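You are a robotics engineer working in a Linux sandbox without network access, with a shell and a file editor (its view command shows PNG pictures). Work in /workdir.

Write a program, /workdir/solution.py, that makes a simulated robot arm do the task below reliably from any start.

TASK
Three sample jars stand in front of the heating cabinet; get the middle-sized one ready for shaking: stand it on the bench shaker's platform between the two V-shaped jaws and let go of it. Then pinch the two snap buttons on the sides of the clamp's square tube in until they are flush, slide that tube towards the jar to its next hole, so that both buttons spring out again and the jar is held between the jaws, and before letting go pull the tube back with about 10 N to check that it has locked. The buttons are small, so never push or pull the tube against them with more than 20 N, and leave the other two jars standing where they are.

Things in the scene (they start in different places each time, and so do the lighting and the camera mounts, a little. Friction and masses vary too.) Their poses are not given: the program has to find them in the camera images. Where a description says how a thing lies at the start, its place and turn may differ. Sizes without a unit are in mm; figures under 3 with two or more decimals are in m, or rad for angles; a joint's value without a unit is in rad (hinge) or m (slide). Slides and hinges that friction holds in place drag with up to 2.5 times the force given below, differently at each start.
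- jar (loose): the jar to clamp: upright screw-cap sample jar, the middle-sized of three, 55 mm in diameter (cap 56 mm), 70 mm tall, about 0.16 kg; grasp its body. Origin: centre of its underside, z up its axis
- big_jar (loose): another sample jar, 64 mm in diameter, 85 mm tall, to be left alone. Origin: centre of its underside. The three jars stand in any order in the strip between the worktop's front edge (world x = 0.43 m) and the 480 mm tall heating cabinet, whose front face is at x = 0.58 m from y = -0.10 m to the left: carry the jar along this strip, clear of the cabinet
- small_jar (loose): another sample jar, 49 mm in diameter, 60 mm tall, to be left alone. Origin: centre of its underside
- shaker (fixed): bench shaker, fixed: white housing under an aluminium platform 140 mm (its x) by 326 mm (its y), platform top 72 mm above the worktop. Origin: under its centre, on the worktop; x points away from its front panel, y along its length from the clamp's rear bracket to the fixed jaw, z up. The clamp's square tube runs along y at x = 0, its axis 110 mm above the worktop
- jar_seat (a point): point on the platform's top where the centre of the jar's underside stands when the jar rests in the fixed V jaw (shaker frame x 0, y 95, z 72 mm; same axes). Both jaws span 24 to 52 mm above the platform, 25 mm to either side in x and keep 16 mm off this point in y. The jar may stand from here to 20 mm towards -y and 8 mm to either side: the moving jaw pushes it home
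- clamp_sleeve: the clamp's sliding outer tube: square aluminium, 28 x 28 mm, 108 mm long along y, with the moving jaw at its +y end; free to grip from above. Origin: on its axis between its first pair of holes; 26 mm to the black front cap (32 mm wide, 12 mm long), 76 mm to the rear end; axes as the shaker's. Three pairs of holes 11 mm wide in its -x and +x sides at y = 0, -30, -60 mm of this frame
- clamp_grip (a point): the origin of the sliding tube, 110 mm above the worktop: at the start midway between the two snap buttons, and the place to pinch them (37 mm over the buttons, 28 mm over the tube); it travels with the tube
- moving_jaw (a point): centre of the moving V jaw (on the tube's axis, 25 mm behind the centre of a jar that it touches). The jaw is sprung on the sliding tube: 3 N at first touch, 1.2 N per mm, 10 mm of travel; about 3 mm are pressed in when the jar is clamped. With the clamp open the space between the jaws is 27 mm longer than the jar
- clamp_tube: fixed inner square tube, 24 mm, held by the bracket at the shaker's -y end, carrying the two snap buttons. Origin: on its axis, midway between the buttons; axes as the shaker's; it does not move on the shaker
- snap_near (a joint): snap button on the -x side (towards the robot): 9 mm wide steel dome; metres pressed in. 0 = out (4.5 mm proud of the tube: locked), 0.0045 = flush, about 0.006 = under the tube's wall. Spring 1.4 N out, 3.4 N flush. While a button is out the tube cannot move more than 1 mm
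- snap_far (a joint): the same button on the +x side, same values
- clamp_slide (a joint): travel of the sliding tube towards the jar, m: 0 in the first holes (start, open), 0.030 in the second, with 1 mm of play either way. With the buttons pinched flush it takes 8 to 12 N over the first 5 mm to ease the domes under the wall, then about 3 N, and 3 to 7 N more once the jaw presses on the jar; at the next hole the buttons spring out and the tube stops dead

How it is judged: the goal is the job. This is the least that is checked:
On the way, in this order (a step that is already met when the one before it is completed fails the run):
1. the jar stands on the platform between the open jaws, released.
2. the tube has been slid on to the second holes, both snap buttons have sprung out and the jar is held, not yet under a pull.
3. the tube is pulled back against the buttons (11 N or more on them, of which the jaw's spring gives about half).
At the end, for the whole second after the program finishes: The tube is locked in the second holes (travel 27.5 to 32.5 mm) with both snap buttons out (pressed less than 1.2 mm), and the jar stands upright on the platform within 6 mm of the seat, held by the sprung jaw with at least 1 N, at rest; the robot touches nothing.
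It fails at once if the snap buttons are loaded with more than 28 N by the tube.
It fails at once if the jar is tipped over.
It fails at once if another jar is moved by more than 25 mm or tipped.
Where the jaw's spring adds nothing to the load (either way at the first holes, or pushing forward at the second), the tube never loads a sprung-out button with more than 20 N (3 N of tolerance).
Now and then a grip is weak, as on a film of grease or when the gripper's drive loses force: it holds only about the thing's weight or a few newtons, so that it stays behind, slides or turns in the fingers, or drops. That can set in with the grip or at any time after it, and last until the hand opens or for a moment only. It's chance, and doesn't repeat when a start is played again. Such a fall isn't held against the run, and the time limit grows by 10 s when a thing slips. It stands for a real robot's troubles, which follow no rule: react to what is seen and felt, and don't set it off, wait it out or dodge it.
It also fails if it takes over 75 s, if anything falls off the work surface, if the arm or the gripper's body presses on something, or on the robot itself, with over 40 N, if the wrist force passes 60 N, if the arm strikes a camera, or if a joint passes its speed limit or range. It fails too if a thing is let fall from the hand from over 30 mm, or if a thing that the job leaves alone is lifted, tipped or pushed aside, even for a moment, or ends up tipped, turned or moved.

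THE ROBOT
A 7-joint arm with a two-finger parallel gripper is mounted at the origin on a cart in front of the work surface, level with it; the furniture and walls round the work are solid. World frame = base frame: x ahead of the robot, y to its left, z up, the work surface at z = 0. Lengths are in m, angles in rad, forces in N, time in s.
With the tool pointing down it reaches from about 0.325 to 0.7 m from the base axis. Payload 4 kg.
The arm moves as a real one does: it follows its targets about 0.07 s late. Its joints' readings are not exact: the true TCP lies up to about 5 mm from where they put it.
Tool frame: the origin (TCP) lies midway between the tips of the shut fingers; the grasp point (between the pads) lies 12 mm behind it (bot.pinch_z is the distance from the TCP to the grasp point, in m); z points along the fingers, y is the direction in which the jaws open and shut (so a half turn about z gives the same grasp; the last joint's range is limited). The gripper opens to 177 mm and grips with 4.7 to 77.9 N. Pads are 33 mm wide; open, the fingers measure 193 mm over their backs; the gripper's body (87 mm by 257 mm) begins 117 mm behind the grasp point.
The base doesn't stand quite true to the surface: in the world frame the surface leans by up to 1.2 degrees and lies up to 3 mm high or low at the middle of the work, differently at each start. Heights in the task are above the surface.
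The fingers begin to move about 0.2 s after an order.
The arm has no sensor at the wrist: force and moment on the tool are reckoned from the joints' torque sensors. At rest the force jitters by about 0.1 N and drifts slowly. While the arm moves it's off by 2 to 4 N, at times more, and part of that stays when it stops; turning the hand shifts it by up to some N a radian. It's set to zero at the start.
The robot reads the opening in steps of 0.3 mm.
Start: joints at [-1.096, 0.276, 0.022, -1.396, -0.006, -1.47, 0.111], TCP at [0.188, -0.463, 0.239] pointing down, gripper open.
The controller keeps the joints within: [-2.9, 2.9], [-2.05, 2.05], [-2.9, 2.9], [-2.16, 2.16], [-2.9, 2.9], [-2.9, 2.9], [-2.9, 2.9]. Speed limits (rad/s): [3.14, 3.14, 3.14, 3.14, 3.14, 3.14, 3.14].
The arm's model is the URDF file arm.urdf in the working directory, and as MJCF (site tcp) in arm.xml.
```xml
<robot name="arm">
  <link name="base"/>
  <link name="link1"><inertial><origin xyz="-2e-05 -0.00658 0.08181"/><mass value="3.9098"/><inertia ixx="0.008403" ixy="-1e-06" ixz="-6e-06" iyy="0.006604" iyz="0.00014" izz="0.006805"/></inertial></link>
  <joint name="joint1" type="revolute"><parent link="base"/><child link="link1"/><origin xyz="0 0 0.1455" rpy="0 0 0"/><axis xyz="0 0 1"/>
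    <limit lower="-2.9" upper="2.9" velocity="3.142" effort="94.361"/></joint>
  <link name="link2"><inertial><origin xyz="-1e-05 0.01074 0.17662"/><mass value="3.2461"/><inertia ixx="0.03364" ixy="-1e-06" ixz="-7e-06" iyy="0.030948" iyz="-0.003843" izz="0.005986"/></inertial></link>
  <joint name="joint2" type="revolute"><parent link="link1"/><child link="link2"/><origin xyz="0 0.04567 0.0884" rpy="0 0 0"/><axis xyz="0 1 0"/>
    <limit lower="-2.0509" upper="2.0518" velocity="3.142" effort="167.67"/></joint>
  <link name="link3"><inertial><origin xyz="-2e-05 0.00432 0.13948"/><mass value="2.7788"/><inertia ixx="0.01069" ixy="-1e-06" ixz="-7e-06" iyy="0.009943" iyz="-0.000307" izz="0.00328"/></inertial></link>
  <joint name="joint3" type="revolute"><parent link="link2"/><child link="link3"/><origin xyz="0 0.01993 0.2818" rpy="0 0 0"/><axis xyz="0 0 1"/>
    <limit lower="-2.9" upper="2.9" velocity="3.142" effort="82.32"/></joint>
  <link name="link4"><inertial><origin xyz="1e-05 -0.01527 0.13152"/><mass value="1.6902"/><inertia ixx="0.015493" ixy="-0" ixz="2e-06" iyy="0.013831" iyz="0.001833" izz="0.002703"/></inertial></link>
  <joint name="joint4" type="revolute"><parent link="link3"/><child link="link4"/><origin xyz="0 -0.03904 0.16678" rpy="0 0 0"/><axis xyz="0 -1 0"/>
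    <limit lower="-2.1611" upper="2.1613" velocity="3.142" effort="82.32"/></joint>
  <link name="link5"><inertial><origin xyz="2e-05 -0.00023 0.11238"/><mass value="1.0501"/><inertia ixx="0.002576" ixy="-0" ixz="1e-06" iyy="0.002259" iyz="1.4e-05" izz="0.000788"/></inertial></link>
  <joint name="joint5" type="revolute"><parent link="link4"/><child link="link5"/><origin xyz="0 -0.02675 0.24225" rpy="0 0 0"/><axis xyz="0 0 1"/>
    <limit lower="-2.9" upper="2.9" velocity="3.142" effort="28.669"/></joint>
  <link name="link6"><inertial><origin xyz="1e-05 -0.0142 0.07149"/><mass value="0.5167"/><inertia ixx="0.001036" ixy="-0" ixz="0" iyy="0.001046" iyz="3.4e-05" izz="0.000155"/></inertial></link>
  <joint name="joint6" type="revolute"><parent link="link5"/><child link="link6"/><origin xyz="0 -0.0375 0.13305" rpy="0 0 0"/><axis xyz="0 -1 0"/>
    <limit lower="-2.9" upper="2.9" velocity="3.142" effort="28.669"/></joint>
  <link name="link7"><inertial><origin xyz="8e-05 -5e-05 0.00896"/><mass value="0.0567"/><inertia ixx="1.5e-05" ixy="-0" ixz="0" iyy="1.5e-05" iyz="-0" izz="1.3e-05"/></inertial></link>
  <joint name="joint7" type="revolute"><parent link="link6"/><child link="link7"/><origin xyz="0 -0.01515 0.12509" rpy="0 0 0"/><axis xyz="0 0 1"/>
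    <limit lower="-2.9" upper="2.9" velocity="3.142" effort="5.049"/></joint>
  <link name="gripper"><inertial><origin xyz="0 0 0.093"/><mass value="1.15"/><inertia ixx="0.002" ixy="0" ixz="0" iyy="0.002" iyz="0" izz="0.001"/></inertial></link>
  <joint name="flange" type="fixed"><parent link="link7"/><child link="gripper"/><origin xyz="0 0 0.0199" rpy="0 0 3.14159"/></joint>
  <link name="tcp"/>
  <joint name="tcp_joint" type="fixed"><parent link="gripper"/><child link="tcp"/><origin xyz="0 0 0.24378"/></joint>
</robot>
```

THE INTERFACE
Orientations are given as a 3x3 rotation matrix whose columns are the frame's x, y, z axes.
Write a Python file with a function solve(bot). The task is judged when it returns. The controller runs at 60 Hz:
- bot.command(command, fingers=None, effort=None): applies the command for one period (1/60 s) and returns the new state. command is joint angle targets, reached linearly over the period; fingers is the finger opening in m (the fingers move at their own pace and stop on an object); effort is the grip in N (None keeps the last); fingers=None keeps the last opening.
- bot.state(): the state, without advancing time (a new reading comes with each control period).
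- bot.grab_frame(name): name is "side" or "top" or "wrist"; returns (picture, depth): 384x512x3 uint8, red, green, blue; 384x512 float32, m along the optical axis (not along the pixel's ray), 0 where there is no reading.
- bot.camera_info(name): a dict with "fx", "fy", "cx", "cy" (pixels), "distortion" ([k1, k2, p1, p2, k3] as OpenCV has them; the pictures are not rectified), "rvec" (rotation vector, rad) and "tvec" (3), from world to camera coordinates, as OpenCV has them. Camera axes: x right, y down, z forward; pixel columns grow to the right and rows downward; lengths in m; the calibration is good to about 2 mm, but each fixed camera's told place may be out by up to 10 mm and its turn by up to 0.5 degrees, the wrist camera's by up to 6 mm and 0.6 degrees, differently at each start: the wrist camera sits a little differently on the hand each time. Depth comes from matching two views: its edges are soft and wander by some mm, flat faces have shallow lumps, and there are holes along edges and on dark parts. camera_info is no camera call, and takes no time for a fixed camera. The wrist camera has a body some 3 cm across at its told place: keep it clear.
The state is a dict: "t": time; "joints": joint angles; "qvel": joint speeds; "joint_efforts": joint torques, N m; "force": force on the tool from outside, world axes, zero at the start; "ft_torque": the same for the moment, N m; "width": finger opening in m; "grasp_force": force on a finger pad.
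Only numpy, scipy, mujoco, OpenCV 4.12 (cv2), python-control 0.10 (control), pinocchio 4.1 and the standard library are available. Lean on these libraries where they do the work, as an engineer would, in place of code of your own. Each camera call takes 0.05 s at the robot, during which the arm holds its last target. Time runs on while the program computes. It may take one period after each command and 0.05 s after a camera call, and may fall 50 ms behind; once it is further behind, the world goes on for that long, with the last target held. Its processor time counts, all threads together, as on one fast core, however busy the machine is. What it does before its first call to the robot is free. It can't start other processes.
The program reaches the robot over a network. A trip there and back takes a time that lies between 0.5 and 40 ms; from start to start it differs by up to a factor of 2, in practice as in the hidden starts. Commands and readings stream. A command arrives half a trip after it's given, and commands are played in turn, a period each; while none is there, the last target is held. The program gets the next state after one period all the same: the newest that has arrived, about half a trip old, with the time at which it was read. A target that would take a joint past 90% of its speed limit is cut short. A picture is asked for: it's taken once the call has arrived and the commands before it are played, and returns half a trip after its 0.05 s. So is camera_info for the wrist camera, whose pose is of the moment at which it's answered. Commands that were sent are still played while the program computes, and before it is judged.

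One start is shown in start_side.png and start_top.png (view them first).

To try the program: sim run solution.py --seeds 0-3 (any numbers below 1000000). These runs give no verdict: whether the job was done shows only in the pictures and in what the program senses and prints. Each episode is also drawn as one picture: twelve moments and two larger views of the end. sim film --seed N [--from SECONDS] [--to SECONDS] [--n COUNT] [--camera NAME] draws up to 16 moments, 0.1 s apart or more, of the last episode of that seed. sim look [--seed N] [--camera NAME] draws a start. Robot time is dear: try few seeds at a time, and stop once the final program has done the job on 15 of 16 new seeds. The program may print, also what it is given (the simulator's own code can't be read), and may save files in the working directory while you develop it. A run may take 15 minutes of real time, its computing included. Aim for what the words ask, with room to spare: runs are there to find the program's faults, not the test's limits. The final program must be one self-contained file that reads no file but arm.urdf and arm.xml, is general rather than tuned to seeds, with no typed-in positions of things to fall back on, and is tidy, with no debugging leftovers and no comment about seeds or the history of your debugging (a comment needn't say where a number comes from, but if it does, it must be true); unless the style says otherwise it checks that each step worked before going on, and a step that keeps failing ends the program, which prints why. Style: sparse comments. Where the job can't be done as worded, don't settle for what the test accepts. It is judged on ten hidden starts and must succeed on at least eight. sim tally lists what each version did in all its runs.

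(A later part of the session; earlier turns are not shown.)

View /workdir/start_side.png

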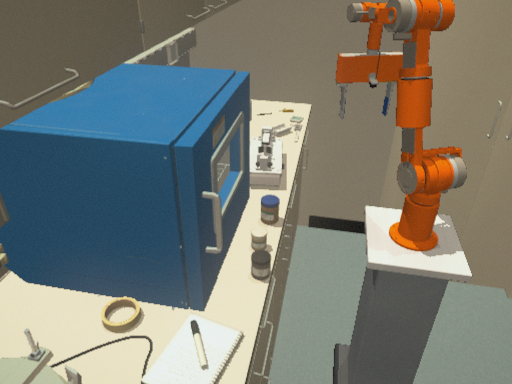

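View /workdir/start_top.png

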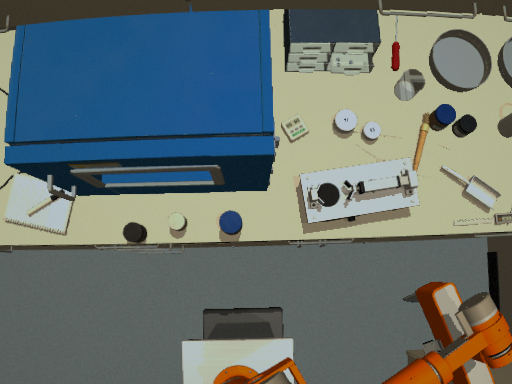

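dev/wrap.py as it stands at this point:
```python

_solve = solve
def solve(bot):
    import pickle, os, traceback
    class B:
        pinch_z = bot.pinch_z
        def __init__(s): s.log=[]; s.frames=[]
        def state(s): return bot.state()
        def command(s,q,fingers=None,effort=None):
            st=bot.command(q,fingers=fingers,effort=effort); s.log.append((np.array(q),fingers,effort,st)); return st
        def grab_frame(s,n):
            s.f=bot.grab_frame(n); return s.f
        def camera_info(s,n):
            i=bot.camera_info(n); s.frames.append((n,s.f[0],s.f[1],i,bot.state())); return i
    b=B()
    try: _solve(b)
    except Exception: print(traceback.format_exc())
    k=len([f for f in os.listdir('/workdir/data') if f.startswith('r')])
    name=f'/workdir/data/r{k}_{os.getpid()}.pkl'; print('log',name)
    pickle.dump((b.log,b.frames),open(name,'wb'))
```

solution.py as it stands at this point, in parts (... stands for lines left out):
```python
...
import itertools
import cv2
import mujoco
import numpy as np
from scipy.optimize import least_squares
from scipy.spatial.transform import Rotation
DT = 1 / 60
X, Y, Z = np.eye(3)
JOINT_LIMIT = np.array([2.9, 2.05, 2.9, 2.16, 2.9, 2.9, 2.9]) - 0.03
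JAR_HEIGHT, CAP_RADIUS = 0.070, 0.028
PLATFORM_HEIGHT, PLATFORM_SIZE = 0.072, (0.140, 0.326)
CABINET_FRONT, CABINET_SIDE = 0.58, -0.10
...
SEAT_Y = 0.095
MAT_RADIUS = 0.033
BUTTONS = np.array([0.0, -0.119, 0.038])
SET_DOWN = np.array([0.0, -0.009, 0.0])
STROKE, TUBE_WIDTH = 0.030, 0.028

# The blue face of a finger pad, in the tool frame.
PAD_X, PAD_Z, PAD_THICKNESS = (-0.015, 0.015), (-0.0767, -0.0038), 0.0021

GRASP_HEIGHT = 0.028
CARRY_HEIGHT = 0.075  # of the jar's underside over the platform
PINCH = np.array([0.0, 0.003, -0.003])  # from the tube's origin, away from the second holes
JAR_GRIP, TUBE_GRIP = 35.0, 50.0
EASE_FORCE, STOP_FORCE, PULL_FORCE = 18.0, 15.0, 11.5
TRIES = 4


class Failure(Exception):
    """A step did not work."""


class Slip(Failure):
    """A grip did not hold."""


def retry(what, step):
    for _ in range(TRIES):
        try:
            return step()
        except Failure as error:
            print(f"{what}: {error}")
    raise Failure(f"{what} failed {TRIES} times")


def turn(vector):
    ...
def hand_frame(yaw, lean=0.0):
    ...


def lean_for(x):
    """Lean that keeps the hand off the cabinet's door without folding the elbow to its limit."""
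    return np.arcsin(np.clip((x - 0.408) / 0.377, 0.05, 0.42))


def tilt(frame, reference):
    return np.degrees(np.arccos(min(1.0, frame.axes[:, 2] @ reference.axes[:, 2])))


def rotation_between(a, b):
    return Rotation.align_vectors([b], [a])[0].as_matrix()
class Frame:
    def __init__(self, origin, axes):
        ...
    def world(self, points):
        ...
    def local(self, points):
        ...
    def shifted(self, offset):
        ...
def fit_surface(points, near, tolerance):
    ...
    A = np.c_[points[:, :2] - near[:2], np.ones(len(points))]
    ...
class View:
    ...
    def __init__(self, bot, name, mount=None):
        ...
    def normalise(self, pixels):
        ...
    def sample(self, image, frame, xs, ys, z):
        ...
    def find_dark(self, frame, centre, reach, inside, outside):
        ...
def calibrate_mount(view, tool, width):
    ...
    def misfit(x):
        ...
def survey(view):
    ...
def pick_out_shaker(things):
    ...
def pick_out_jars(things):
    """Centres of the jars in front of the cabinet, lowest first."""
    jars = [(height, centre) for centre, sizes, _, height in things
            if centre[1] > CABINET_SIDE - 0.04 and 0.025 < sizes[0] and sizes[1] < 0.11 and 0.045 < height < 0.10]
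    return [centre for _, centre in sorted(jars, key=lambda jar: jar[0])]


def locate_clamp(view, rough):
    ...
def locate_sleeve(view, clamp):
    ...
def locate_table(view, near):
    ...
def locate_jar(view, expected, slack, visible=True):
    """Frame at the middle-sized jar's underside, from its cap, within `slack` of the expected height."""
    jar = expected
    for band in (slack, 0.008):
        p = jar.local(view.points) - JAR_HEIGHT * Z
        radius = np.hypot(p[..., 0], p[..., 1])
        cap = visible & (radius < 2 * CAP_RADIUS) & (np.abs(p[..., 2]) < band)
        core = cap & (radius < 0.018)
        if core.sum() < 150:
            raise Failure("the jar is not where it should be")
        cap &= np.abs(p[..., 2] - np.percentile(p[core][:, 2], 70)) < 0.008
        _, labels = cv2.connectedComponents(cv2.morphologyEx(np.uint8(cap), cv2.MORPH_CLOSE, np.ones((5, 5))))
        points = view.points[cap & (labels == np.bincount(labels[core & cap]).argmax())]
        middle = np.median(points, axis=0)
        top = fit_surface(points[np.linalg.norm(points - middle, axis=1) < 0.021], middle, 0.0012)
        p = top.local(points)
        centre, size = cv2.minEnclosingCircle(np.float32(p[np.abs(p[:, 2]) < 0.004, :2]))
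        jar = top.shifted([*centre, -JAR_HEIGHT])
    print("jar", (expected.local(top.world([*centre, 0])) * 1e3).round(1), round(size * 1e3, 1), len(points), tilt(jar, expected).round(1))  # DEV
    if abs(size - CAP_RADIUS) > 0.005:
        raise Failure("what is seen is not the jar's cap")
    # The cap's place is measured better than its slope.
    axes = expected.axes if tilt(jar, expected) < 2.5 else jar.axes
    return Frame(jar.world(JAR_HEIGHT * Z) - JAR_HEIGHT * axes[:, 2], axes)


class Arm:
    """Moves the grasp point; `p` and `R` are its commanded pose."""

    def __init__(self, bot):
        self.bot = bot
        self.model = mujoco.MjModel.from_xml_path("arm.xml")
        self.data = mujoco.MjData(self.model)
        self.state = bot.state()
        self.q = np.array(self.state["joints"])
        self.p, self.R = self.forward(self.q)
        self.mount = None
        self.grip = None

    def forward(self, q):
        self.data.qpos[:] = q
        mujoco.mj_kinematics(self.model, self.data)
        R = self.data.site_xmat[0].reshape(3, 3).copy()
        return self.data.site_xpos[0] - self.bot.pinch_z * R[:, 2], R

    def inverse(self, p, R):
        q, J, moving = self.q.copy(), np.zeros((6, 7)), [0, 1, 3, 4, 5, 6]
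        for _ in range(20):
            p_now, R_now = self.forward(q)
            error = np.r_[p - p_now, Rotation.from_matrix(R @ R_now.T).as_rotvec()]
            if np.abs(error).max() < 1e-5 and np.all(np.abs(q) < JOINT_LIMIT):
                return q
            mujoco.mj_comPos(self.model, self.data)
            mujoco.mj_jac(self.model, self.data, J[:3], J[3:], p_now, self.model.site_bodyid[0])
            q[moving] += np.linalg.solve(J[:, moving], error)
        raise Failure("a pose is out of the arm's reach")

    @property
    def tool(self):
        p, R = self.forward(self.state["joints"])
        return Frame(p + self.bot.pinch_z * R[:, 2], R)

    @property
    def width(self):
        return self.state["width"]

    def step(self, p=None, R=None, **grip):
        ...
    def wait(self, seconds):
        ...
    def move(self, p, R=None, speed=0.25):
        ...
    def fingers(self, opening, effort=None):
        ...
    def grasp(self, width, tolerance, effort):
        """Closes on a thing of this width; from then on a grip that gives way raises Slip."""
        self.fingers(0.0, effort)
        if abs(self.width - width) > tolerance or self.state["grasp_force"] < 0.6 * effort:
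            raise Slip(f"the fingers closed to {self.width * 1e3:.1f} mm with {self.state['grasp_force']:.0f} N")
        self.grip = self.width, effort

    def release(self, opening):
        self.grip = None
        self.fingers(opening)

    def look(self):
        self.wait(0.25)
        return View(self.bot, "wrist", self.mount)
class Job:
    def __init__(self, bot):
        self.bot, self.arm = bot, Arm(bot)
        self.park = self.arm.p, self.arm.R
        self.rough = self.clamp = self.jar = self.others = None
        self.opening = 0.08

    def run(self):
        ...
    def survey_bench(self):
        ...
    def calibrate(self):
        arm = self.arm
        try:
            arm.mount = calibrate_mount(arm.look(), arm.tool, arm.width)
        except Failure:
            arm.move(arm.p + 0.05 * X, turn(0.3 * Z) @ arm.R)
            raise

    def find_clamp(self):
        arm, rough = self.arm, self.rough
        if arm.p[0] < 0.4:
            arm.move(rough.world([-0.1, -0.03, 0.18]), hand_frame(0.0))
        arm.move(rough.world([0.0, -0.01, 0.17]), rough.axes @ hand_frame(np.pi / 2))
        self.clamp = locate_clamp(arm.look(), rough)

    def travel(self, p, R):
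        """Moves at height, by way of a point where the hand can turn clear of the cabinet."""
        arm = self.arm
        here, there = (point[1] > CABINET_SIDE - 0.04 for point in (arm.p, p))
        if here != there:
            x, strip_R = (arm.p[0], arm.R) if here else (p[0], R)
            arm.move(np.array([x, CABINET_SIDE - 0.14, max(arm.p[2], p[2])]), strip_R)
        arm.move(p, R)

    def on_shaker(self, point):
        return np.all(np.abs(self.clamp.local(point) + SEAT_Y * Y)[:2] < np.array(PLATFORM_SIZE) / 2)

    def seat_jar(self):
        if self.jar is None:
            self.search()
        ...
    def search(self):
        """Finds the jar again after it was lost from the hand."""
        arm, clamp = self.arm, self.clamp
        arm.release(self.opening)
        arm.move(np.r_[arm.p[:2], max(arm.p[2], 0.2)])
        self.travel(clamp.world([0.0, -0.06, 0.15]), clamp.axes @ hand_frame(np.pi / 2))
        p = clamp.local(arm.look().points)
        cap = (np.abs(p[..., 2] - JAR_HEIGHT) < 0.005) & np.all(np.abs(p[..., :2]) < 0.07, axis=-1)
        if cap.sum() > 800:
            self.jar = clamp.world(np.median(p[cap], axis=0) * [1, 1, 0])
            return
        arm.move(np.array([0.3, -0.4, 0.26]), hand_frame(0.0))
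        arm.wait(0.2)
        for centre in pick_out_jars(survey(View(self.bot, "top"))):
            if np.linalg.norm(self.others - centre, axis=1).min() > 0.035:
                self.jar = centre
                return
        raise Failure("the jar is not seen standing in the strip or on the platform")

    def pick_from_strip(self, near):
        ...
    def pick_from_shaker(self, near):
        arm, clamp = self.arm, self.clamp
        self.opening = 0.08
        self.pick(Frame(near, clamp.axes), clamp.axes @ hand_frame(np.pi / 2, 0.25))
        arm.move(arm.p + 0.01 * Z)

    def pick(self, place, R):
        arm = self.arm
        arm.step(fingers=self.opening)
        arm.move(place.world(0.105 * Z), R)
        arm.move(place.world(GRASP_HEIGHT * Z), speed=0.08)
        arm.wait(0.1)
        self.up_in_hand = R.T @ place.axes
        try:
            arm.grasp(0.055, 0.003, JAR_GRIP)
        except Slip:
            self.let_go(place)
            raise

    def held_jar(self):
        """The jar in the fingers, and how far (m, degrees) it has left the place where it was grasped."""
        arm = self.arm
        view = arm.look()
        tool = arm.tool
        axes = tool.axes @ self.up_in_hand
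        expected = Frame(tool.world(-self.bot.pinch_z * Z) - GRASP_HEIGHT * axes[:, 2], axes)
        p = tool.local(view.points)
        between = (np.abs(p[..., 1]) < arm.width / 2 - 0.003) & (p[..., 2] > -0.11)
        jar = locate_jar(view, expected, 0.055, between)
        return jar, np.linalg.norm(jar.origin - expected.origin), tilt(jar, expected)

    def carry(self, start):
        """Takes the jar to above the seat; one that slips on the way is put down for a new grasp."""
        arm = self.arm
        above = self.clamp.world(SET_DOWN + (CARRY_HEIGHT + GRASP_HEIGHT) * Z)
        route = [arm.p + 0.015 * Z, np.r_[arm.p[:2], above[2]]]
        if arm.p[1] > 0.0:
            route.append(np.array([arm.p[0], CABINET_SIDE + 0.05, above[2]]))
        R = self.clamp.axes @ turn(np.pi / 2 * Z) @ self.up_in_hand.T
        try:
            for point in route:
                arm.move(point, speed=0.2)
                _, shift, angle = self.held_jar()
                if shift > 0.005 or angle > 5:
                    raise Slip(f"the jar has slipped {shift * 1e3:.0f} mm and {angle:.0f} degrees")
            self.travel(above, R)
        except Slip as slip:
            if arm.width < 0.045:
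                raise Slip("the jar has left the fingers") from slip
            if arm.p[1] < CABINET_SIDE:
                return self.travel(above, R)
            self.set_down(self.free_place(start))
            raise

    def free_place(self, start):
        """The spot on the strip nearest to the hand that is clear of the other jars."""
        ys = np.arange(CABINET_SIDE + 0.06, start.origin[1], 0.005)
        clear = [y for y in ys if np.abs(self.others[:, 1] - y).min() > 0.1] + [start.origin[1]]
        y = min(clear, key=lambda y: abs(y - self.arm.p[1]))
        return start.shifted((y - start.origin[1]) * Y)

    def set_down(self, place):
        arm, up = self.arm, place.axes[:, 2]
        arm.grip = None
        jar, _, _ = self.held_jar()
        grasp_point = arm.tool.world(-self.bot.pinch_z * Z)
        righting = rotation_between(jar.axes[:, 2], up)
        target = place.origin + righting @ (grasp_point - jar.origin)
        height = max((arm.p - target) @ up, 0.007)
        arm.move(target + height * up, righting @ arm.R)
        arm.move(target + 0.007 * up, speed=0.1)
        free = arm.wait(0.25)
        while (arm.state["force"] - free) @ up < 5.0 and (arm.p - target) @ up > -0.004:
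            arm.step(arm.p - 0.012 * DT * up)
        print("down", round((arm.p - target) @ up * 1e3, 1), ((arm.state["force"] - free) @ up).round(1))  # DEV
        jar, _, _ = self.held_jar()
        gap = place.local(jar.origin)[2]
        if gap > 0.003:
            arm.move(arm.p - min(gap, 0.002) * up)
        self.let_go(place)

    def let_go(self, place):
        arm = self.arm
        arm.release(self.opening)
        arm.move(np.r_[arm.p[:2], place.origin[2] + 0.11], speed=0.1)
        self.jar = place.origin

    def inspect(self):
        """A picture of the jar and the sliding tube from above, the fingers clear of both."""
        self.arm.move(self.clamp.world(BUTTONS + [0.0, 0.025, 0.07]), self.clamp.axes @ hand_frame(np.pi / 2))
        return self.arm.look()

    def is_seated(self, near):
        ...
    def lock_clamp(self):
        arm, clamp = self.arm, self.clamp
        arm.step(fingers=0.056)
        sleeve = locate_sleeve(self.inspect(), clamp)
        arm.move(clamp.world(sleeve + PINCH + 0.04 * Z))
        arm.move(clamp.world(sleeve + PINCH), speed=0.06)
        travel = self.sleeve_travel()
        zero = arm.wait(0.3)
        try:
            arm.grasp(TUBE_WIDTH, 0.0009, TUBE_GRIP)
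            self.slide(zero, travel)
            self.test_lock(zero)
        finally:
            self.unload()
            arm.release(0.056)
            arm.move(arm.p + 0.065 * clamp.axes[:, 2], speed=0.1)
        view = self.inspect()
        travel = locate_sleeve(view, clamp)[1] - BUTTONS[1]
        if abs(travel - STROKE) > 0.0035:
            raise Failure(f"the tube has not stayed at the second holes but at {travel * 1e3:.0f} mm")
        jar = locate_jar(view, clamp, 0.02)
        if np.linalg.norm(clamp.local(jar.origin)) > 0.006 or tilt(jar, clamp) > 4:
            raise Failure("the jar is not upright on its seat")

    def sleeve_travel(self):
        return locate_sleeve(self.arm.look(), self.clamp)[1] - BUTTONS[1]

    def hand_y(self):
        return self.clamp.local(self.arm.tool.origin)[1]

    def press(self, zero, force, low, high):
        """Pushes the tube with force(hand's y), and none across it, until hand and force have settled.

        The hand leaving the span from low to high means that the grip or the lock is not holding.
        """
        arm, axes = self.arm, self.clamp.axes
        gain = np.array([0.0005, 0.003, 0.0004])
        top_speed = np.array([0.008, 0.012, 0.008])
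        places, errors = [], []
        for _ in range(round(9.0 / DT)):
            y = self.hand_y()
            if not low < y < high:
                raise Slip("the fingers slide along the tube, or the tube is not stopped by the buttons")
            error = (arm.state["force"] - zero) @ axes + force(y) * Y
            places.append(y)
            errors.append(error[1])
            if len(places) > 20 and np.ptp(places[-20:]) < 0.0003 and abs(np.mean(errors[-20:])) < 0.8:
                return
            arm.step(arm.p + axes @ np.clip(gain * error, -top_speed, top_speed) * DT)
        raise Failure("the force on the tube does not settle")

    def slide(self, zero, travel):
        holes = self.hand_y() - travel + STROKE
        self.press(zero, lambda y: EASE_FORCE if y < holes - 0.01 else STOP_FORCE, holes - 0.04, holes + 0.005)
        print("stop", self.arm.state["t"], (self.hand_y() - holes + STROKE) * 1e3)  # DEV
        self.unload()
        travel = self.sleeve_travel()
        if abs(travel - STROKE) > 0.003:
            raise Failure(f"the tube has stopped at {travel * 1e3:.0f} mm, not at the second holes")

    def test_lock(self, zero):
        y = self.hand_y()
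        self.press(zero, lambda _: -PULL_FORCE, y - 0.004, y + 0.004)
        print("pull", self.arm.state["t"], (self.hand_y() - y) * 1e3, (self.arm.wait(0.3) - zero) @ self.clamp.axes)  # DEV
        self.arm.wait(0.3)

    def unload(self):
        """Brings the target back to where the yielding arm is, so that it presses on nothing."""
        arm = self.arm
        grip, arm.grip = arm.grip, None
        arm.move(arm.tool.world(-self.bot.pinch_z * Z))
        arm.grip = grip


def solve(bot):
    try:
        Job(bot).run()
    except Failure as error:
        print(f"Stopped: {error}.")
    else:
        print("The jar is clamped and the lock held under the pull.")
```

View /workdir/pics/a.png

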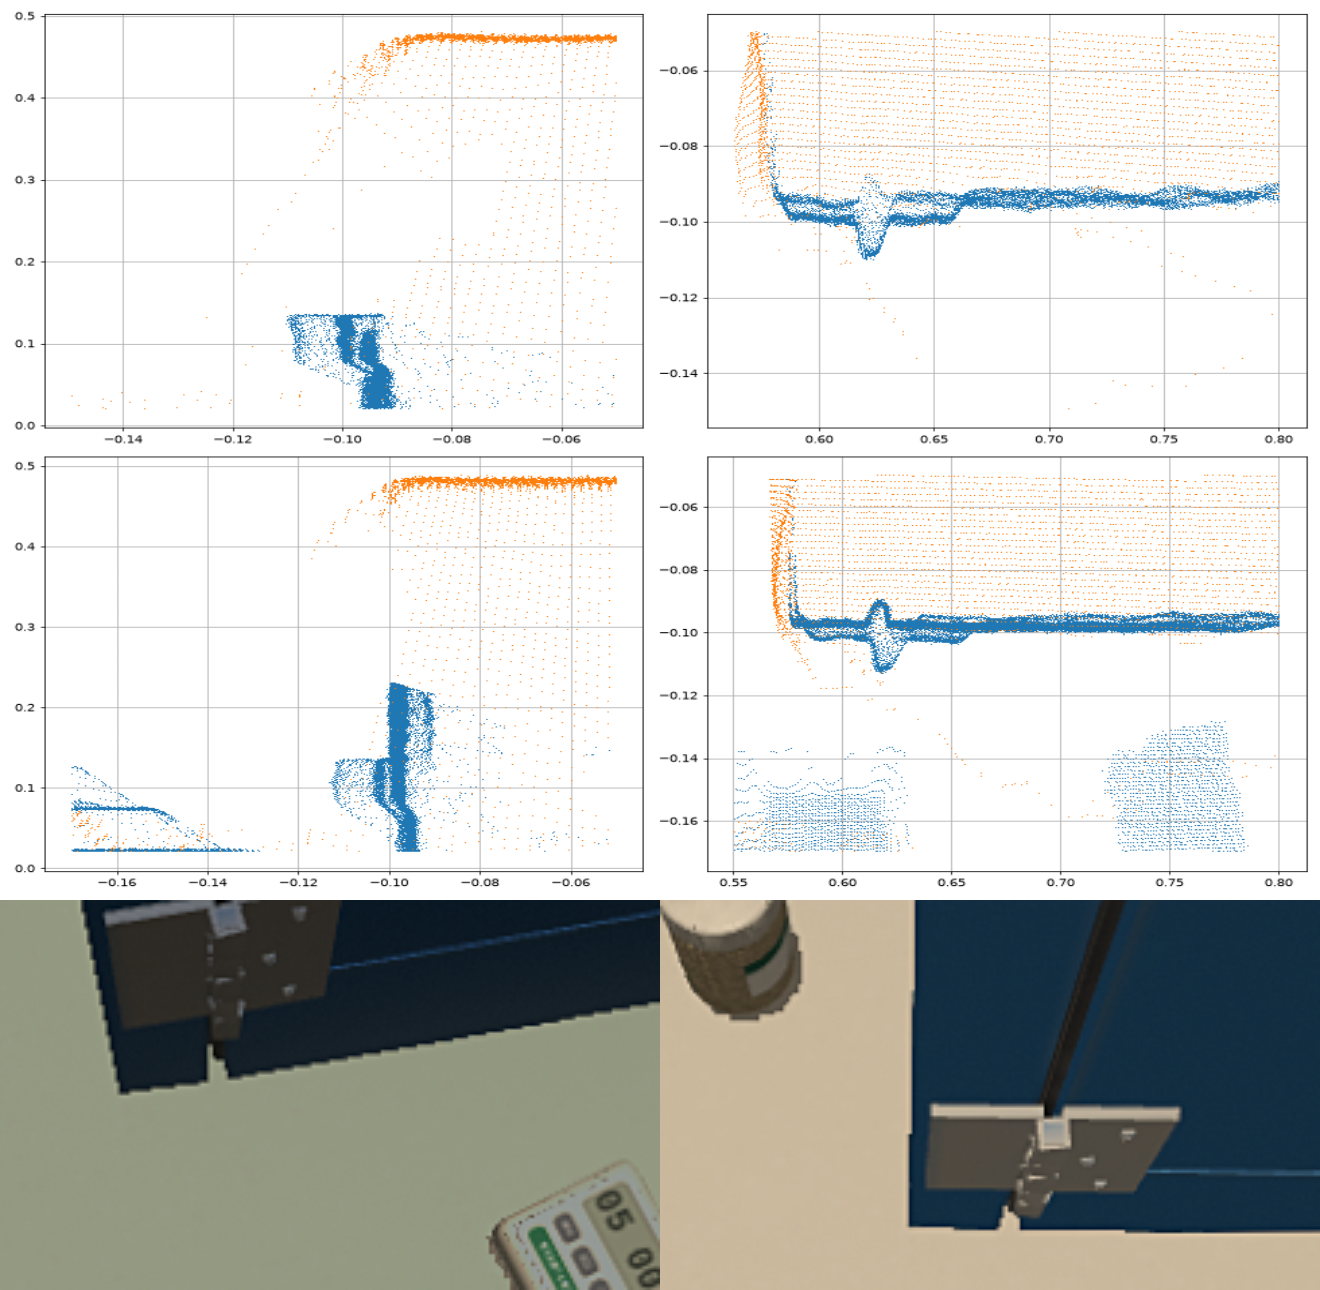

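```bash
cd /workdir; python - <<'E'
s=open('solution.py').read()
a=s.index('    def press(self');b=s.index('def solve(bot)')
s=s[:a]+'''    def press(self, zero, force, low, high):
        """Pushes the tube along its axis with force(hand's y) until hand and force have settled.

        The hand leaving the span from low to high means that the grip or the lock is not holding.
        """
        arm, along = self.arm, self.clamp.axes[:, 1]
        places, errors = [], []
        for _ in range(round(9.0 / DT)):
            places.append(self.hand_y())
            if not low < places[-1] < high:
                raise Slip("the fingers slide along the tube, or the tube is not stopped by the buttons")
            errors.append((arm.state["force"] - zero) @ along + force(places[-1]))
            if len(places) > 20 and np.ptp(places[-20:]) < 0.0003 and abs(np.mean(errors[-20:])) < 0.8:
                return
            arm.step(arm.p + np.clip(0.003 * errors[-1], -0.012, 0.012) * DT * along)
        raise Failure("the force on the tube does not settle")

    def press_in_place(self, zero, force):
        y = self.hand_y()
        self.press(zero, lambda _: force, y - 0.004, y + 0.004)
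        print("press", force, self.arm.state["t"], round((self.hand_y() - y) * 1e3, 1), ((self.arm.state["force"] - zero) @ self.clamp.axes).round(1))  # DEV

    def slide(self, zero, travel):
        holes = self.hand_y() - travel + STROKE
        self.press(zero, lambda y: EASE_FORCE if y < holes - 0.01 else STOP_FORCE, holes - 0.04, holes + 0.005)
        print("stop", self.arm.state["t"], (self.hand_y() - holes + STROKE) * 1e3)  # DEV
        self.press_in_place(zero, 0.0)
        travel = self.sleeve_travel()
        if abs(travel - STROKE) > 0.003:
            raise Failure(f"the tube has stopped at {travel * 1e3:.0f} mm, not at the second holes")

    def test_lock(self, zero):
        self.press_in_place(zero, -PULL_FORCE)
        self.arm.wait(0.4)
        self.press_in_place(zero, 0.0)


'''+s[b:]
s=s.replace('''        finally:
            self.unload()
            arm.release(0.056)
''','''        except Failure:
            arm.yield_here()
            raise
        finally:
            arm.release(0.056)
''')
s=s.replace('''    def release(self, opening):
''','''    def yield_here(self):
        """Brings the target back to where the arm really is, which takes the load off."""
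        self.grip = None
        self.move(self.grasp_point)

    def release(self, opening):
''')
s=s.replace('''    @property
    def width(self):
''','''    @property
    def grasp_point(self):
        return self.forward(self.state["joints"])[0]

    @property
    def width(self):
''')
s=s.replace("Frame(tool.world(-self.bot.pinch_z * Z) - GRASP","Frame(arm.grasp_point - GRASP")
s=s.replace('''        grasp_point = arm.tool.world(-self.bot.pinch_z * Z)
''','').replace("righting @ (grasp_point - jar.origin)","righting @ (arm.grasp_point - jar.origin)")
s=s.replace("self.clamp.local(self.arm.tool.origin)[1]","self.clamp.local(self.arm.grasp_point)[1]")
s=s.replace('''def tilt(frame''','''def within_reach(p):
    """p, drawn in towards the base if the arm would be stretched straight there with the hand down."""
    reach = np.sqrt(0.805 ** 2 - (p[2] + 0.143) ** 2)
    return np.r_[p[:2] * min(1.0, reach / np.hypot(*p[:2])), p[2]]


def tilt(frame''')
s=s.replace("arm.move(rough.world([0.0, -0.01, 0.17]), rough","arm.move(within_reach(rough.world([0.0, -0.01, 0.17])), rough")
s=s.replace("arm.move(rough.world([-0.1, -0.03, 0.18]), hand_frame(0.0))","arm.move(rough.world([-0.12, -0.02, 0.17]), hand_frame(0.0))")
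s=s.replace('''        self.arm.move(self.clamp.world(BUTTONS + [0.0, 0.025, 0.07]), self.clamp.axes @ hand_frame(np.pi / 2))
''','''        above = within_reach(self.clamp.world(BUTTONS + [0.0, 0.025, 0.065]))
        self.arm.move(above, self.clamp.axes @ hand_frame(np.pi / 2))
''')
open('solution.py','w').write(s)
E
sh dev/go.sh 12,14-18
```

```text
seed 12: ran (35.43 s, 0.19 s of it while the program computed)
  peaks (forces smoothed over 0.04 s; joint_speed as a share of its limit): {'wrist_N': 18.33, 'joint_speed': 0.54}
  printed:
    [([0.771, -0.271], [0.021, 0.031], 0.038), ([0.765, -0.625], [0.031, 0.058], 0.081), ([0.596, -0.362], [0.158, 0.348], 0.08), ([0.491, 0.19], [0.043, 0.05], 0.056), ([0.487, 0.038], [0.042, 0.05], 0.069), ([0.469, 0.286], [0.06, 0.074], 0.084)]
    cal [ 0.2   0.41 -0.  ] [-0.5  2.   3.9] 0.4196937797488454
    clamp 112 0.13800000000000012 -0.0358703334759734 0.002769313779927573 [-0.0005  0.107   0.    ] 1.8037999868392944
    jar [ 3.  -8.6 70.2] 26.7 2654 0.2
    jar [-1.2  0.3 70.3] 28.1 7302 0.1
    jar [-1.   0.7 70.2] 28.0 7163 0.0
    jar [-0.5  1.7 70. ] 28.0 7293 0.0
    jar [-0.8  0.4 69.9] 28.0 6405 0.2
    down -1.6 6.2
    jar [-1.3  0.5 70. ] 28.0 6610 0.2
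    jar [ 1.1 -0.5 69.6] 27.4 4044 0.3
    sleeve [0. 1. 0.] 2.06
    sleeve [-0.5  0.5  0. ] 1.9
    stop 26.7083 31.372407535234334
    press 0.0 28.8917 -2.1 [-4.7  0.1 -2.7]
    sleeve [-1. 29.  0.] 1.88
    press -11.5 30.5417 -0.3 [-13.6  11.1   5. ]
    press 0.0 32.275 0.2 [-7.1  0.1  7. ]
    sleeve [ 0.  29.5  0. ] 1.89
    jar [-0.8  1.2 69.4] 27.9 4323 0.3
    The jar is clamped and the lock held under the pull.
    log /workdir/data/r5_1598.pkl
seed 14: ran (35.49 s, 0.17 s of it while the program computed)
  peaks (forces smoothed over 0.04 s; joint_speed as a share of its limit): {'wrist_N': 16.33, 'joint_speed': 0.56}
  printed:
    [([0.766, -0.621], [0.028, 0.069], 0.085), ([0.772, -0.301], [0.018, 0.028], 0.041), ([0.541, -0.399], [0.153, 0.355], 0.078), ([0.503, 0.214], [0.05, 0.055], 0.068), ([0.485, 0.318], [0.064, 0.066], 0.088), ([0.496, 0.039], [0.04, 0.041], 0.059)]
    cal [0.06 0.4  0.04] [-2.5 -1.9  0.5] 0.38575929234526496
    clamp 115 0.13800000000000012 0.005111260159393991 -0.0003943580841157405 [0.     0.1015 0.    ] 0.9973273873329163
    jar [-0.7 -9.3 70.5] 27.5 2660 0.2
    jar [-1.   0.5 71.1] 28.0 7368 0.0
    jar [-0.8  0.7 70.9] 27.7 6369 0.1
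    jar [-0.6  0.7 70.9] 27.9 6826 0.1
    jar [-1.   0.6 70.9] 27.8 6986 0.2
    down -1.2 5.7
    jar [-1.2  0.6 70.9] 27.9 6894 0.0
    jar [ 1.1  0.4 70.4] 27.5 4715 0.4
    sleeve [-0.5  0.5  0. ] 0.95
    sleeve [-1.5  0.5  0. ] 0.98
    stop 28.4083 31.224678694365224
    press 0.0 29.825 -2.0 [-2.  -0.2 -1.4]
    sleeve [-1.5 29.   0. ] 0.98
    press -11.5 30.9667 -0.3 [-8.3 10.9  7.2]
    press 0.0 32.3333 0.1 [-2.4  0.2  7.9]
    sleeve [-0.5 29.   0. ] 0.85
    jar [-0.8  1.6 70.3] 28.3 5039 0.4
    The jar is clamped and the lock held under the pull.
    log /workdir/data/r6_1600.pkl
seed 15: ran (35.5 s, 0.18 s of it while the program computed)
  peaks (forces smoothed over 0.04 s; joint_speed as a share of its limit): {'wrist_N': 16.8, 'joint_speed': 0.55}
  printed:
    [([0.767, -0.627], [0.028, 0.06], 0.079), ([0.754, -0.293], [0.054, 0.056], 0.04), ([0.589, -0.377], [0.158, 0.342], 0.078), ([0.506, 0.147], [0.052, 0.058], 0.068), ([0.48, -0.003], [0.055, 0.059], 0.084), ([0.475, 0.285], [0.045, 0.047], 0.056)]
    cal [0.58 0.36 0.04] [4.5 1.9 3.7] 0.363807762479603
    clamp 114 0.14000000000000012 0.017762547007137048 0.0004630097241009905 [0.     0.1015 0.    ] 0.9403801560401917
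    jar [-0.5 -4.9 70.8] 26.8 2709 0.3
    jar [-0.7  1.1 71.7] 28.1 8181 0.1
    jar [-0.4  0.6 71.5] 27.8 7900 0.1
    jar [-0.8  0.1 71.4] 28.0 7668 0.2
    jar [-0.6  1.1 71.3] 28.0 6831 0.1
    down -0.0 5.3
    jar [-0.3  0.9 71.4] 27.9 6919 0.1
    jar [ 1.1  0.6 70.7] 27.5 4058 0.3
    sleeve [-0.5  0.   0. ] 1.03
    sleeve [-1.  -0.5  0. ] 1.02
    stop 27.3667 30.756874041321936
    press 0.0 29.4 -2.1 [-1.2  0.1 -4.1]
    sleeve [-1.  28.5  0. ] 1.03
    press -11.5 30.725 -0.3 [-8.5 11.2  3.2]
    press 0.0 32.3417 0.1 [-4.5  0.3  6.3]
    sleeve [ 0.  30.5  0. ] 1.01
    jar [-0.4  2.5 70.5] 28.3 4509 0.1
    The jar is clamped and the lock held under the pull.
    log /workdir/data/r8_1603.pkl
seed 16: ran (34.69 s, 0.18 s of it while the program computed)
  peaks (forces smoothed over 0.04 s; joint_speed as a share of its limit): {'wrist_N': 20.67, 'joint_speed': 0.53}
  printed:
    [([0.759, -0.633], [0.042, 0.056], 0.084), ([0.584, -0.341], [0.15, 0.347], 0.08), ([0.493, -0.012], [0.048, 0.054], 0.067), ([0.495, 0.131], [0.04, 0.042], 0.06), ([0.46, 0.28], [0.061, 0.068], 0.084)]
    cal [ 0.36  0.07 -0.08] [ 0.6 -2.2  1.9] 0.41700752500067406
    clamp 115 0.13900000000000012 0.0246863410400063 0.0069664720271444235 [0.    0.109 0.   ] 1.100530743598938
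    jar [ 7.3 10.4 70.6] 27.7 2812 0.3
    jar [-1.9  0.6 71.3] 27.9 7854 0.1
    jar [-1.8  0.3 71.2] 27.9 7828 0.1
    jar [-1.9  0.6 70.9] 28.0 6769 0.0
    down -1.6 5.3
    jar [-1.9  0.2 71. ] 28.2 6456 0.1
    jar [ 1.   1.2 70.2] 28.2 4717 0.1
    sleeve [ 0.  -0.5  0. ] 0.99
    sleeve [-1.5 -1.   0. ] 0.97
    stop 26.15 30.64064866190855
    press 0.0 28.1333 -2.2 [-2.9  0.5 -3. ]
    sleeve [-1.5 28.5  0. ] 1.01
    press -11.5 29.8333 -0.2 [-14.6  11.1   7.3]
    press 0.0 31.5333 0.2 [-5.3  0.3  7.7]
    sleeve [-1. 29.  0.] 0.87
    jar [-0.8  0.7 70. ] 28.2 4950 0.2
    The jar is clamped and the lock held under the pull.
    log /workdir/data/r7_1606.pkl
seed 17: ran (36.37 s, 0.1 s of it while the program computed)
  peaks (forces smoothed over 0.04 s; joint_speed as a share of its limit): {'wrist_N': 18.04, 'joint_speed': 0.58}
  printed:
    [([0.763, -0.628], [0.036, 0.062], 0.082), ([0.765, -0.273], [0.032, 0.033], 0.04), ([0.53, -0.391], [0.158, 0.347], 0.078), ([0.479, 0.138], [0.045, 0.046], 0.058), ([0.456, 0.008], [0.055, 0.062], 0.083), ([0.455, 0.305], [0.054, 0.065], 0.066)]
    cal [ 0.1   0.02 -0.32] [0.7 3.3 4.4] 0.37941544099075714
    clamp 106 0.13900000000000012 -0.016150812087141975 0.012228218009870302 [0.     0.0975 0.    ] 1.5516866445541382
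    jar [ 7.  -5.4 70.4] 26.8 2820 0.3
    jar [-0.5  0.1 70.7] 28.1 6634 0.1
    jar [-0.9  0.6 70.5] 28.1 7604 0.1
    jar [-0.9  0.8 70.5] 28.0 7474 0.1
    jar [-1.3  0.9 70.4] 27.9 6508 0.2
    down -2.0 5.2
    jar [-1.2  0.3 70.4] 28.4 6776 0.1
    jar [ 1.5  0.8 69.8] 27.3 4557 0.4
    sleeve [-0.5  0.5  0. ] 1.77
    sleeve [-2.   0.5  0. ] 1.42
    stop 28.7583 31.66229939811642
    press 0.0 30.5083 -2.1 [-2.6 -0.2 -0.8]
    sleeve [-2. 29.  0.] 1.4
    press -11.5 31.7667 -0.3 [-11.7  11.1   8. ]
    press 0.0 33.1833 0.2 [-5.8  0.4  9.2]
    sleeve [ 0. 31.  0.] 1.75
    jar [-0.6  3.3 69.7] 27.9 4684 0.1
    The jar is clamped and the lock held under the pull.
    log /workdir/data/r9_1632.pkl
seed 18: ran (37.03 s, 0.13 s of it while the program computed)
  peaks (forces smoothed over 0.04 s; joint_speed as a share of its limit): {'wrist_N': 15.67, 'joint_speed': 0.52}
  printed:
    [([0.767, -0.618], [0.026, 0.058], 0.08), ([0.601, -0.34], [0.159, 0.344], 0.078), ([0.511, 0.155], [0.051, 0.054], 0.058), ([0.5, 0.31], [0.051, 0.059], 0.066), ([0.495, 0.003], [0.061, 0.063], 0.082)]
    cal [ 0.15  0.16 -0.19] [-1.4 -3.2  2.8] 0.4282281543143555
    clamp 115 0.13900000000000012 -0.024652805176359194 -0.0017579105184248997 [0.    0.096 0.   ] 1.4639557600021362
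    jar [-6.1 -7.6 70.4] 27.1 2219 0.2
    jar [ 0.5  0.6 71. ] 27.9 7038 0.1
    jar [ 0.   0.3 70.8] 27.9 6878 0.1
    jar [-0.1 -0.8 70.8] 28.1 7003 0.1
    jar [-0.1  0.5 70.7] 27.7 6615 0.2
    down -1.6 5.3
    jar [-0.1  0.2 70.8] 28.1 6755 0.1
    jar [ 1.3  1.6 70.3] 27.3 4515 0.3
    sleeve [-0.5  0.   0. ] 1.6
    sleeve [ 0.  -0.5  0. ] 1.15
    stop 28.7083 30.583127229408618
    press 0.0 30.625 -2.1 [-1.5 -0.1 -2.3]
    sleeve [-0.5 29.   0. ] 1.22
    press -11.5 31.975 -0.3 [-7.5 11.3  4. ]
    press 0.0 33.8583 0.2 [-4.3  0.8  7.8]
    sleeve [ 0.5 30.   0. ] 2.07
    jar [-0.4  1.5 70. ] 28.1 4684 0.1
    The jar is clamped and the lock held under the pull.
    log /workdir/data/r10_1635.pkl
seed 12 drawn, picture: /workdir/pics/film_32_12.png
seed 14 drawn, picture: /workdir/pics/film_32_14.png
seed 15 drawn, picture: /workdir/pics/film_32_15.png
seed 16 drawn, picture: /workdir/pics/film_32_16.png
seed 17 drawn, picture: /workdir/pics/film_32_17.png
seed 18 drawn, picture: /workdir/pics/film_32_18.png
6 run
```

```bash
cd /workdir; python - <<'E'
s=open('solution.py').read()
def rep(a,b):
    global s
    assert s.count(a)==1,(a,s.count(a))
    s=s.replace(a,b)
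def between(a,b,new):
    global s
    i=s.index(a);j=s.index(b,i);s=s[:i]+new+s[j:]
rep('''def retry(what''','''class Stop(Exception):
    """A step keeps failing."""


def retry(what''')
rep('raise Failure(f"{what} failed {TRIES} times")','raise Stop(f"{what} failed {TRIES} times")')
rep('''    except Failure as error:
        print(f"Stopped''','''    except Stop as error:
        print(f"Stopped''')
rep("JAR_GRIP, TUBE_GRIP = 35.0, 50.0","JAR_GRIP, TIGHT_GRIP, TUBE_GRIP = 35.0, 70.0, 50.0")
rep('''        self.park = self.arm.p, self.arm.R
        self.rough = self.clamp = self.jar = self.others = None
''','''        self.rough = self.clamp = self.jar = self.others = self.upright = None
''')
s=s.replace("self.up_in_hand","self.upright")
between("    def travel(self","    def on_shaker",'''    def travel(self, p, R):
        """Moves at height, by way of a point where the hand can turn clear of the cabinet."""
        arm = self.arm
        leaving, entering = (axes[0, 0] > 0.7 for axes in (arm.R, R))
        if leaving != entering:
            x, strip_axes = (arm.p[0], arm.R) if leaving else (p[0], R)
            arm.move(np.array([x, CABINET_SIDE - 0.14, max(arm.p[2], p[2])]), strip_axes)
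        arm.move(p, R)

''')
rep('''        arm.release(self.opening)
        arm.move(np.r_[arm.p[:2], max(arm.p[2], 0.2)])
''','''        if arm.width > 0.045 and arm.state["grasp_force"] > 1.0:
            raise Stop("the jar is in the fingers and cannot be put down")
        arm.release(self.opening)
        arm.move(np.r_[arm.p[:2], max(arm.p[2], 0.2)])
''')
rep("self.travel(clamp.world([0.0, -0.06, 0.15]),","self.travel(within_reach(clamp.world([0.0, -0.08, 0.15])),")
rep("arm.move(np.array([0.3, -0.4, 0.26]), hand_frame(0.0))","self.travel(np.array([0.33, CABINET_SIDE - 0.3, 0.26]), hand_frame(0.0))")
rep("""            if centre[1] > CABINET_SIDE - 0.04 and 0.025 < sizes[0] and sizes[1] < 0.11 and 0.045 < height < 0.10]""",
"""            if centre[0] < CABINET_FRONT and CABINET_SIDE - 0.2 < centre[1] < 0.45
            and 0.025 < sizes[0] and sizes[1] < 0.11 and 0.045 < height < 0.10]""")
between("    def held_jar(self","    def free_place",'''    def held_jar(self):
        """The jar in the fingers, and how far (m, degrees) it has left the place where it was grasped."""
        arm = self.arm
        arm.wait(0.25)
        axes = arm.tool.axes @ self.upright
        expected = Frame(arm.grasp_point - GRASP_HEIGHT * axes[:, 2], axes)
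        for _ in range(TRIES):
            if arm.width < 0.045:
                raise Slip("the jar has left the fingers")
            view = View(self.bot, "wrist", arm.mount)
            p = arm.tool.local(view.points)
            between = (np.abs(p[..., 1]) < arm.width / 2 - 0.003) & (p[..., 2] > -0.11)
            try:
                jar = locate_jar(view, expected, 0.055, between)
                return jar, np.linalg.norm(jar.origin - expected.origin), tilt(jar, expected)
            except Failure:
                arm.wait(0.1)
        raise Failure("the jar is not seen in the fingers")

    def carry(self, start):
        """Takes the jar to above the seat; one that slips over the strip is put down for a new grasp."""
        arm = self.arm
        above = self.clamp.world(SET_DOWN + (CARRY_HEIGHT + GRASP_HEIGHT) * Z)
        R = self.clamp.axes @ turn(np.pi / 2 * Z) @ self.upright.T
        route = [arm.p + 0.015 * Z, np.r_[arm.p[:2], above[2]]]
        if arm.p[1] > 0.0:
            route.append(np.array([arm.p[0], CABINET_SIDE + 0.06, above[2]]))
        try:
            for point in route:
                arm.move(point, speed=0.2)
                _, shift, angle = self.held_jar()
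                if shift > 0.005 or angle > 5:
                    raise Slip(f"the jar has slipped {shift * 1e3:.0f} mm and {angle:.0f} degrees")
            self.travel(above, R)
        except Slip:
            arm.grip = None
            arm.step(effort=TIGHT_GRIP)
            if arm.p[1] > CABINET_SIDE or len(route) and arm.p[2] < above[2] - 0.001:
                self.set_down(self.free_place(start))
                raise
            jar, _, _ = self.held_jar()
            sag = max(0.0, arm.p[2] - GRASP_HEIGHT - jar.origin[2])
            arm.move(arm.p + sag * Z)
            self.travel(above + sag * Z, R)

'''.replace("len(route) and ",""))
between("    def set_down(self","    def let_go",'''    def set_down(self, place):
        arm, up = self.arm, place.axes[:, 2]
        arm.grip = None
        jar, _, _ = self.held_jar()
        for _ in range(TRIES):
            righting = rotation_between(jar.axes[:, 2], up)
            target = place.origin + righting @ (arm.grasp_point - jar.origin)
            arm.move(target + max((arm.p - target) @ up, 0.007) * up, righting @ arm.R)
            arm.move(target + 0.007 * up, speed=0.1)
            free = arm.wait(0.25)
            while (arm.state["force"] - free) @ up < 5.0 and (arm.p - target) @ up > -0.004:
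                arm.step(arm.p - 0.012 * DT * up)
            print("down", round((arm.p - target) @ up * 1e3, 1), ((arm.state["force"] - free) @ up).round(1))  # DEV
            jar, _, _ = self.held_jar()
            if place.local(jar.origin)[2] < 0.004 and tilt(jar, place) < 5:
                return self.let_go(place)
        raise Stop("the jar will not stand on its place")

''')
rep('''        arm, along = self.arm, self.clamp.axes[:, 1]
        places, errors = [], []
''','''        arm, clamp = self.arm, self.clamp
        places, errors = [], []
''')
between("            errors.append((arm.state","        raise Failure(\"the force on",'''            error = (arm.state["force"] - zero) @ clamp.axes + force(places[-1]) * Y
            errors.append(error[1])
            if len(places) > 20 and np.ptp(places[-20:]) < 0.0003 and abs(np.mean(errors[-20:])) < 0.8:
                return
            velocity = YIELD * error + RECENTRE * clamp.axes.T @ (arm.grasp_point - arm.p)
            arm.step(arm.p + clamp.axes @ np.clip(velocity, -0.012, 0.012) * DT)
'''.replace("RECENTRE * clamp.axes.T @ (arm.grasp_point - arm.p)","RECENTRE * ((arm.grasp_point - arm.p) @ clamp.axes)"))
rep("TRIES = 4\n","""YIELD = np.array([0.0015, 0.003, 0.0005])  # m/s per N of force error, clamp's axes
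RECENTRE = np.array([0.5, 0.0, 2.0])  # 1/s: keeps the yielding across the tube from swinging
TRIES = 4
""")
open('solution.py','w').write(s)
E
cat > dev/wrap.py <<'E'

_solve = solve
def solve(bot):
    import pickle, os, traceback
    class B:
        pinch_z = bot.pinch_z
        def __init__(s): s.log=[]; s.frames=[]; s.f_=None; s.e_=None; s.n=0; s.t0=None; s.last=bot.state(); s.done=set(); s.k={'jar':0,'tube':0}; s.what=None
        def state(s): return bot.state()
        def command(s,q,fingers=None,effort=None):
            if effort is not None: s.e_=effort
            if fingers is not None:
                s.f_=fingers
                if fingers==0:
                    s.what='tube' if effort==TUBE_GRIP else 'jar'; s.k[s.what]+=1; s.t0=s.last['t']
                else: s.what=None
            f,e,spoof=s.f_,s.e_,False
            for what,k,a,b,mode,hide in FAULTS:
                if s.what==what and s.k[what]==k and a<=s.last['t']-s.t0<b:
                    if mode=='weak': e=4.7
                    else: f=mode
                    spoof=hide
            st=bot.command(q,fingers=f,effort=e); s.last=st; s.log.append((np.array(q),f,e,st))
            if spoof: s.until=st['t']+spoof
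            if st['t']<getattr(s,'until',0) and s.what:
                st=dict(st,grasp_force=s.e_)
                if s.what=='jar' and st['width']>.05: st['width']=.055
            return st
        def grab_frame(s,n):
            s.f=bot.grab_frame(n); return s.f
        def camera_info(s,n):
            i=bot.camera_info(n); s.frames.append((n,s.f[0],s.f[1],i,bot.state())); return i
    b=B()
    try: _solve(b)
    except Exception: print(traceback.format_exc())
    k=len([f for f in os.listdir('/workdir/data') if f.startswith('r')])
    name=f'/workdir/data/r{k}_{os.getpid()}.pkl'; print('log',name)
    pickle.dump((b.log,b.frames),open(name,'wb'))
E
cat > dev/go.sh <<'E'
cd /workdir; N=dev/logged${3}.py; cat solution.py dev/wrap.py > $N; echo "FAULTS=[$2]" >> $N; sim run $N --seeds $1 | grep -v -e '^ *\[(' -e 'cal \[' -e 'clamp [0-9]'
E
sh dev/go.sh 16 "('jar',1,0.6,3,0.058,0.5),('tube',1,0.0,20,'weak',0.3),('tube',2,0,0,'weak',0)"; sh dev/go.sh 19 "('jar',1,2.9,2.96,0.0555,0.6),('tube',1,6.6,20,'weak',0.3)"
```

```text
seed 16: ran (46.43 s, 0.17 s of it while the program computed)
  peaks (forces smoothed over 0.04 s; joint_speed as a share of its limit): {'wrist_N': 13.87, 'joint_speed': 0.53}
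  printed:
    jar [ 7.4 10.8 70.7] 27.5 2821 0.3
    jar [ 4.6  0.4 56.8] 28.0 6778 0.1
    jar [ 4.2 -0.  56.2] 28.0 6696 0.0
    down -4.2 0.2
    jar [ 8.8  1.2 61.6] 28.1 7166 0.1
    standing the jar between the jaws: the jar has slipped 14 mm and 0 degrees
    jar [ 5.3  1.3 70.6] 27.6 2756 0.2
    jar [-1.1  0.5 71.2] 28.1 7888 0.1
    jar [-1.   0.8 71. ] 27.9 7806 0.1
    jar [-1.4  1.6 70.8] 27.8 7779 0.2
    jar [-1.6  0.3 70.8] 28.1 6997 0.0
    down -1.2 5.5
    jar [-1.5  0.6 70.8] 28.0 6972 0.2
    jar [ 1.2  1.2 70.2] 28.0 4674 0.2
    sleeve [ 0.  -0.5  0. ] 0.99
    sleeve [-1.5 -1.   0. ] 0.97
    locking the clamp: the fingers slide along the tube, or the tube is not stopped by the buttons
    sleeve [-1. 29.  0.] 0.88
    sleeve [-1.5 28.5  0. ] 1.01
    stop 38.4417 30.660600671794185
    press 0.0 40.2417 -2.1 [-2.6  0.1  3.4]
    sleeve [-2.  28.5  0. ] 1.01
    press -11.5 41.8333 -0.4 [-1.8 11.1  4.7]
    press 0.0 43.2667 0.2 [-0.3  0.4  6.1]
    sleeve [-1. 29.  0.] 0.88
    jar [-1.1  1.1 70. ] 28.2 4783 0.5
    The jar is clamped and the lock held under the pull.
    log /workdir/data/r11_1713.pkl
seed 16 drawn, picture: /workdir/pics/film_33_16.png
1 run
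seed 19: ran (43.98 s, 0.13 s of it while the program computed)
  peaks (forces smoothed over 0.04 s; joint_speed as a share of its limit): {'wrist_N': 14.25, 'joint_speed': 0.52}
  printed:
    jar [-4.  -7.4 70.4] 27.5 2358 0.4
    jar [-1.7  0.2 71. ] 27.9 7347 0.2
    jar [-1.5 -0.2 71. ] 27.9 7291 0.1
    jar [-1.8 -0.1 70.8] 27.9 6936 0.2
    jar [-1.8  0.6 70.6] 28.2 6752 0.3
    down -1.6 5.1
    jar [-1.7  0.2 71.5] 28.0 6668 0.2
    jar [ 0.7  1.6 70.2] 27.6 4207 0.3
    sleeve [ 0.5 -0.5  0. ] 1.18
    sleeve [ 0. -1.  0.] 1.02
    stop 25.8083 30.37610844073796
    press 0.0 27.0083 -2.1 [-5.3  0.2  3.8]
    sleeve [ 0. 28.  0.] 1.06
    locking the clamp: the fingers slide along the tube, or the tube is not stopped by the buttons
    sleeve [ 0.5 29.   0. ] 0.85
    sleeve [ 0. 28.  0.] 1.01
    stop 35.3917 30.20660834420252
    press 0.0 37.475 -2.1 [-4.4  0.   6.4]
    sleeve [ 0.  28.5  0. ] 1.04
    press -11.5 39.4667 -0.4 [-1.8 11.3  5.9]
    press 0.0 40.8333 0.2 [-1.2  0.5  7.6]
    sleeve [ 0. 29.  0.] 0.85
    jar [-0.2  0.3 70.1] 27.6 4349 0.2
    The jar is clamped and the lock held under the pull.
    log /workdir/data/r12_1735.pkl
seed 19 drawn, picture: /workdir/pics/film_34_19.png
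1 run
```

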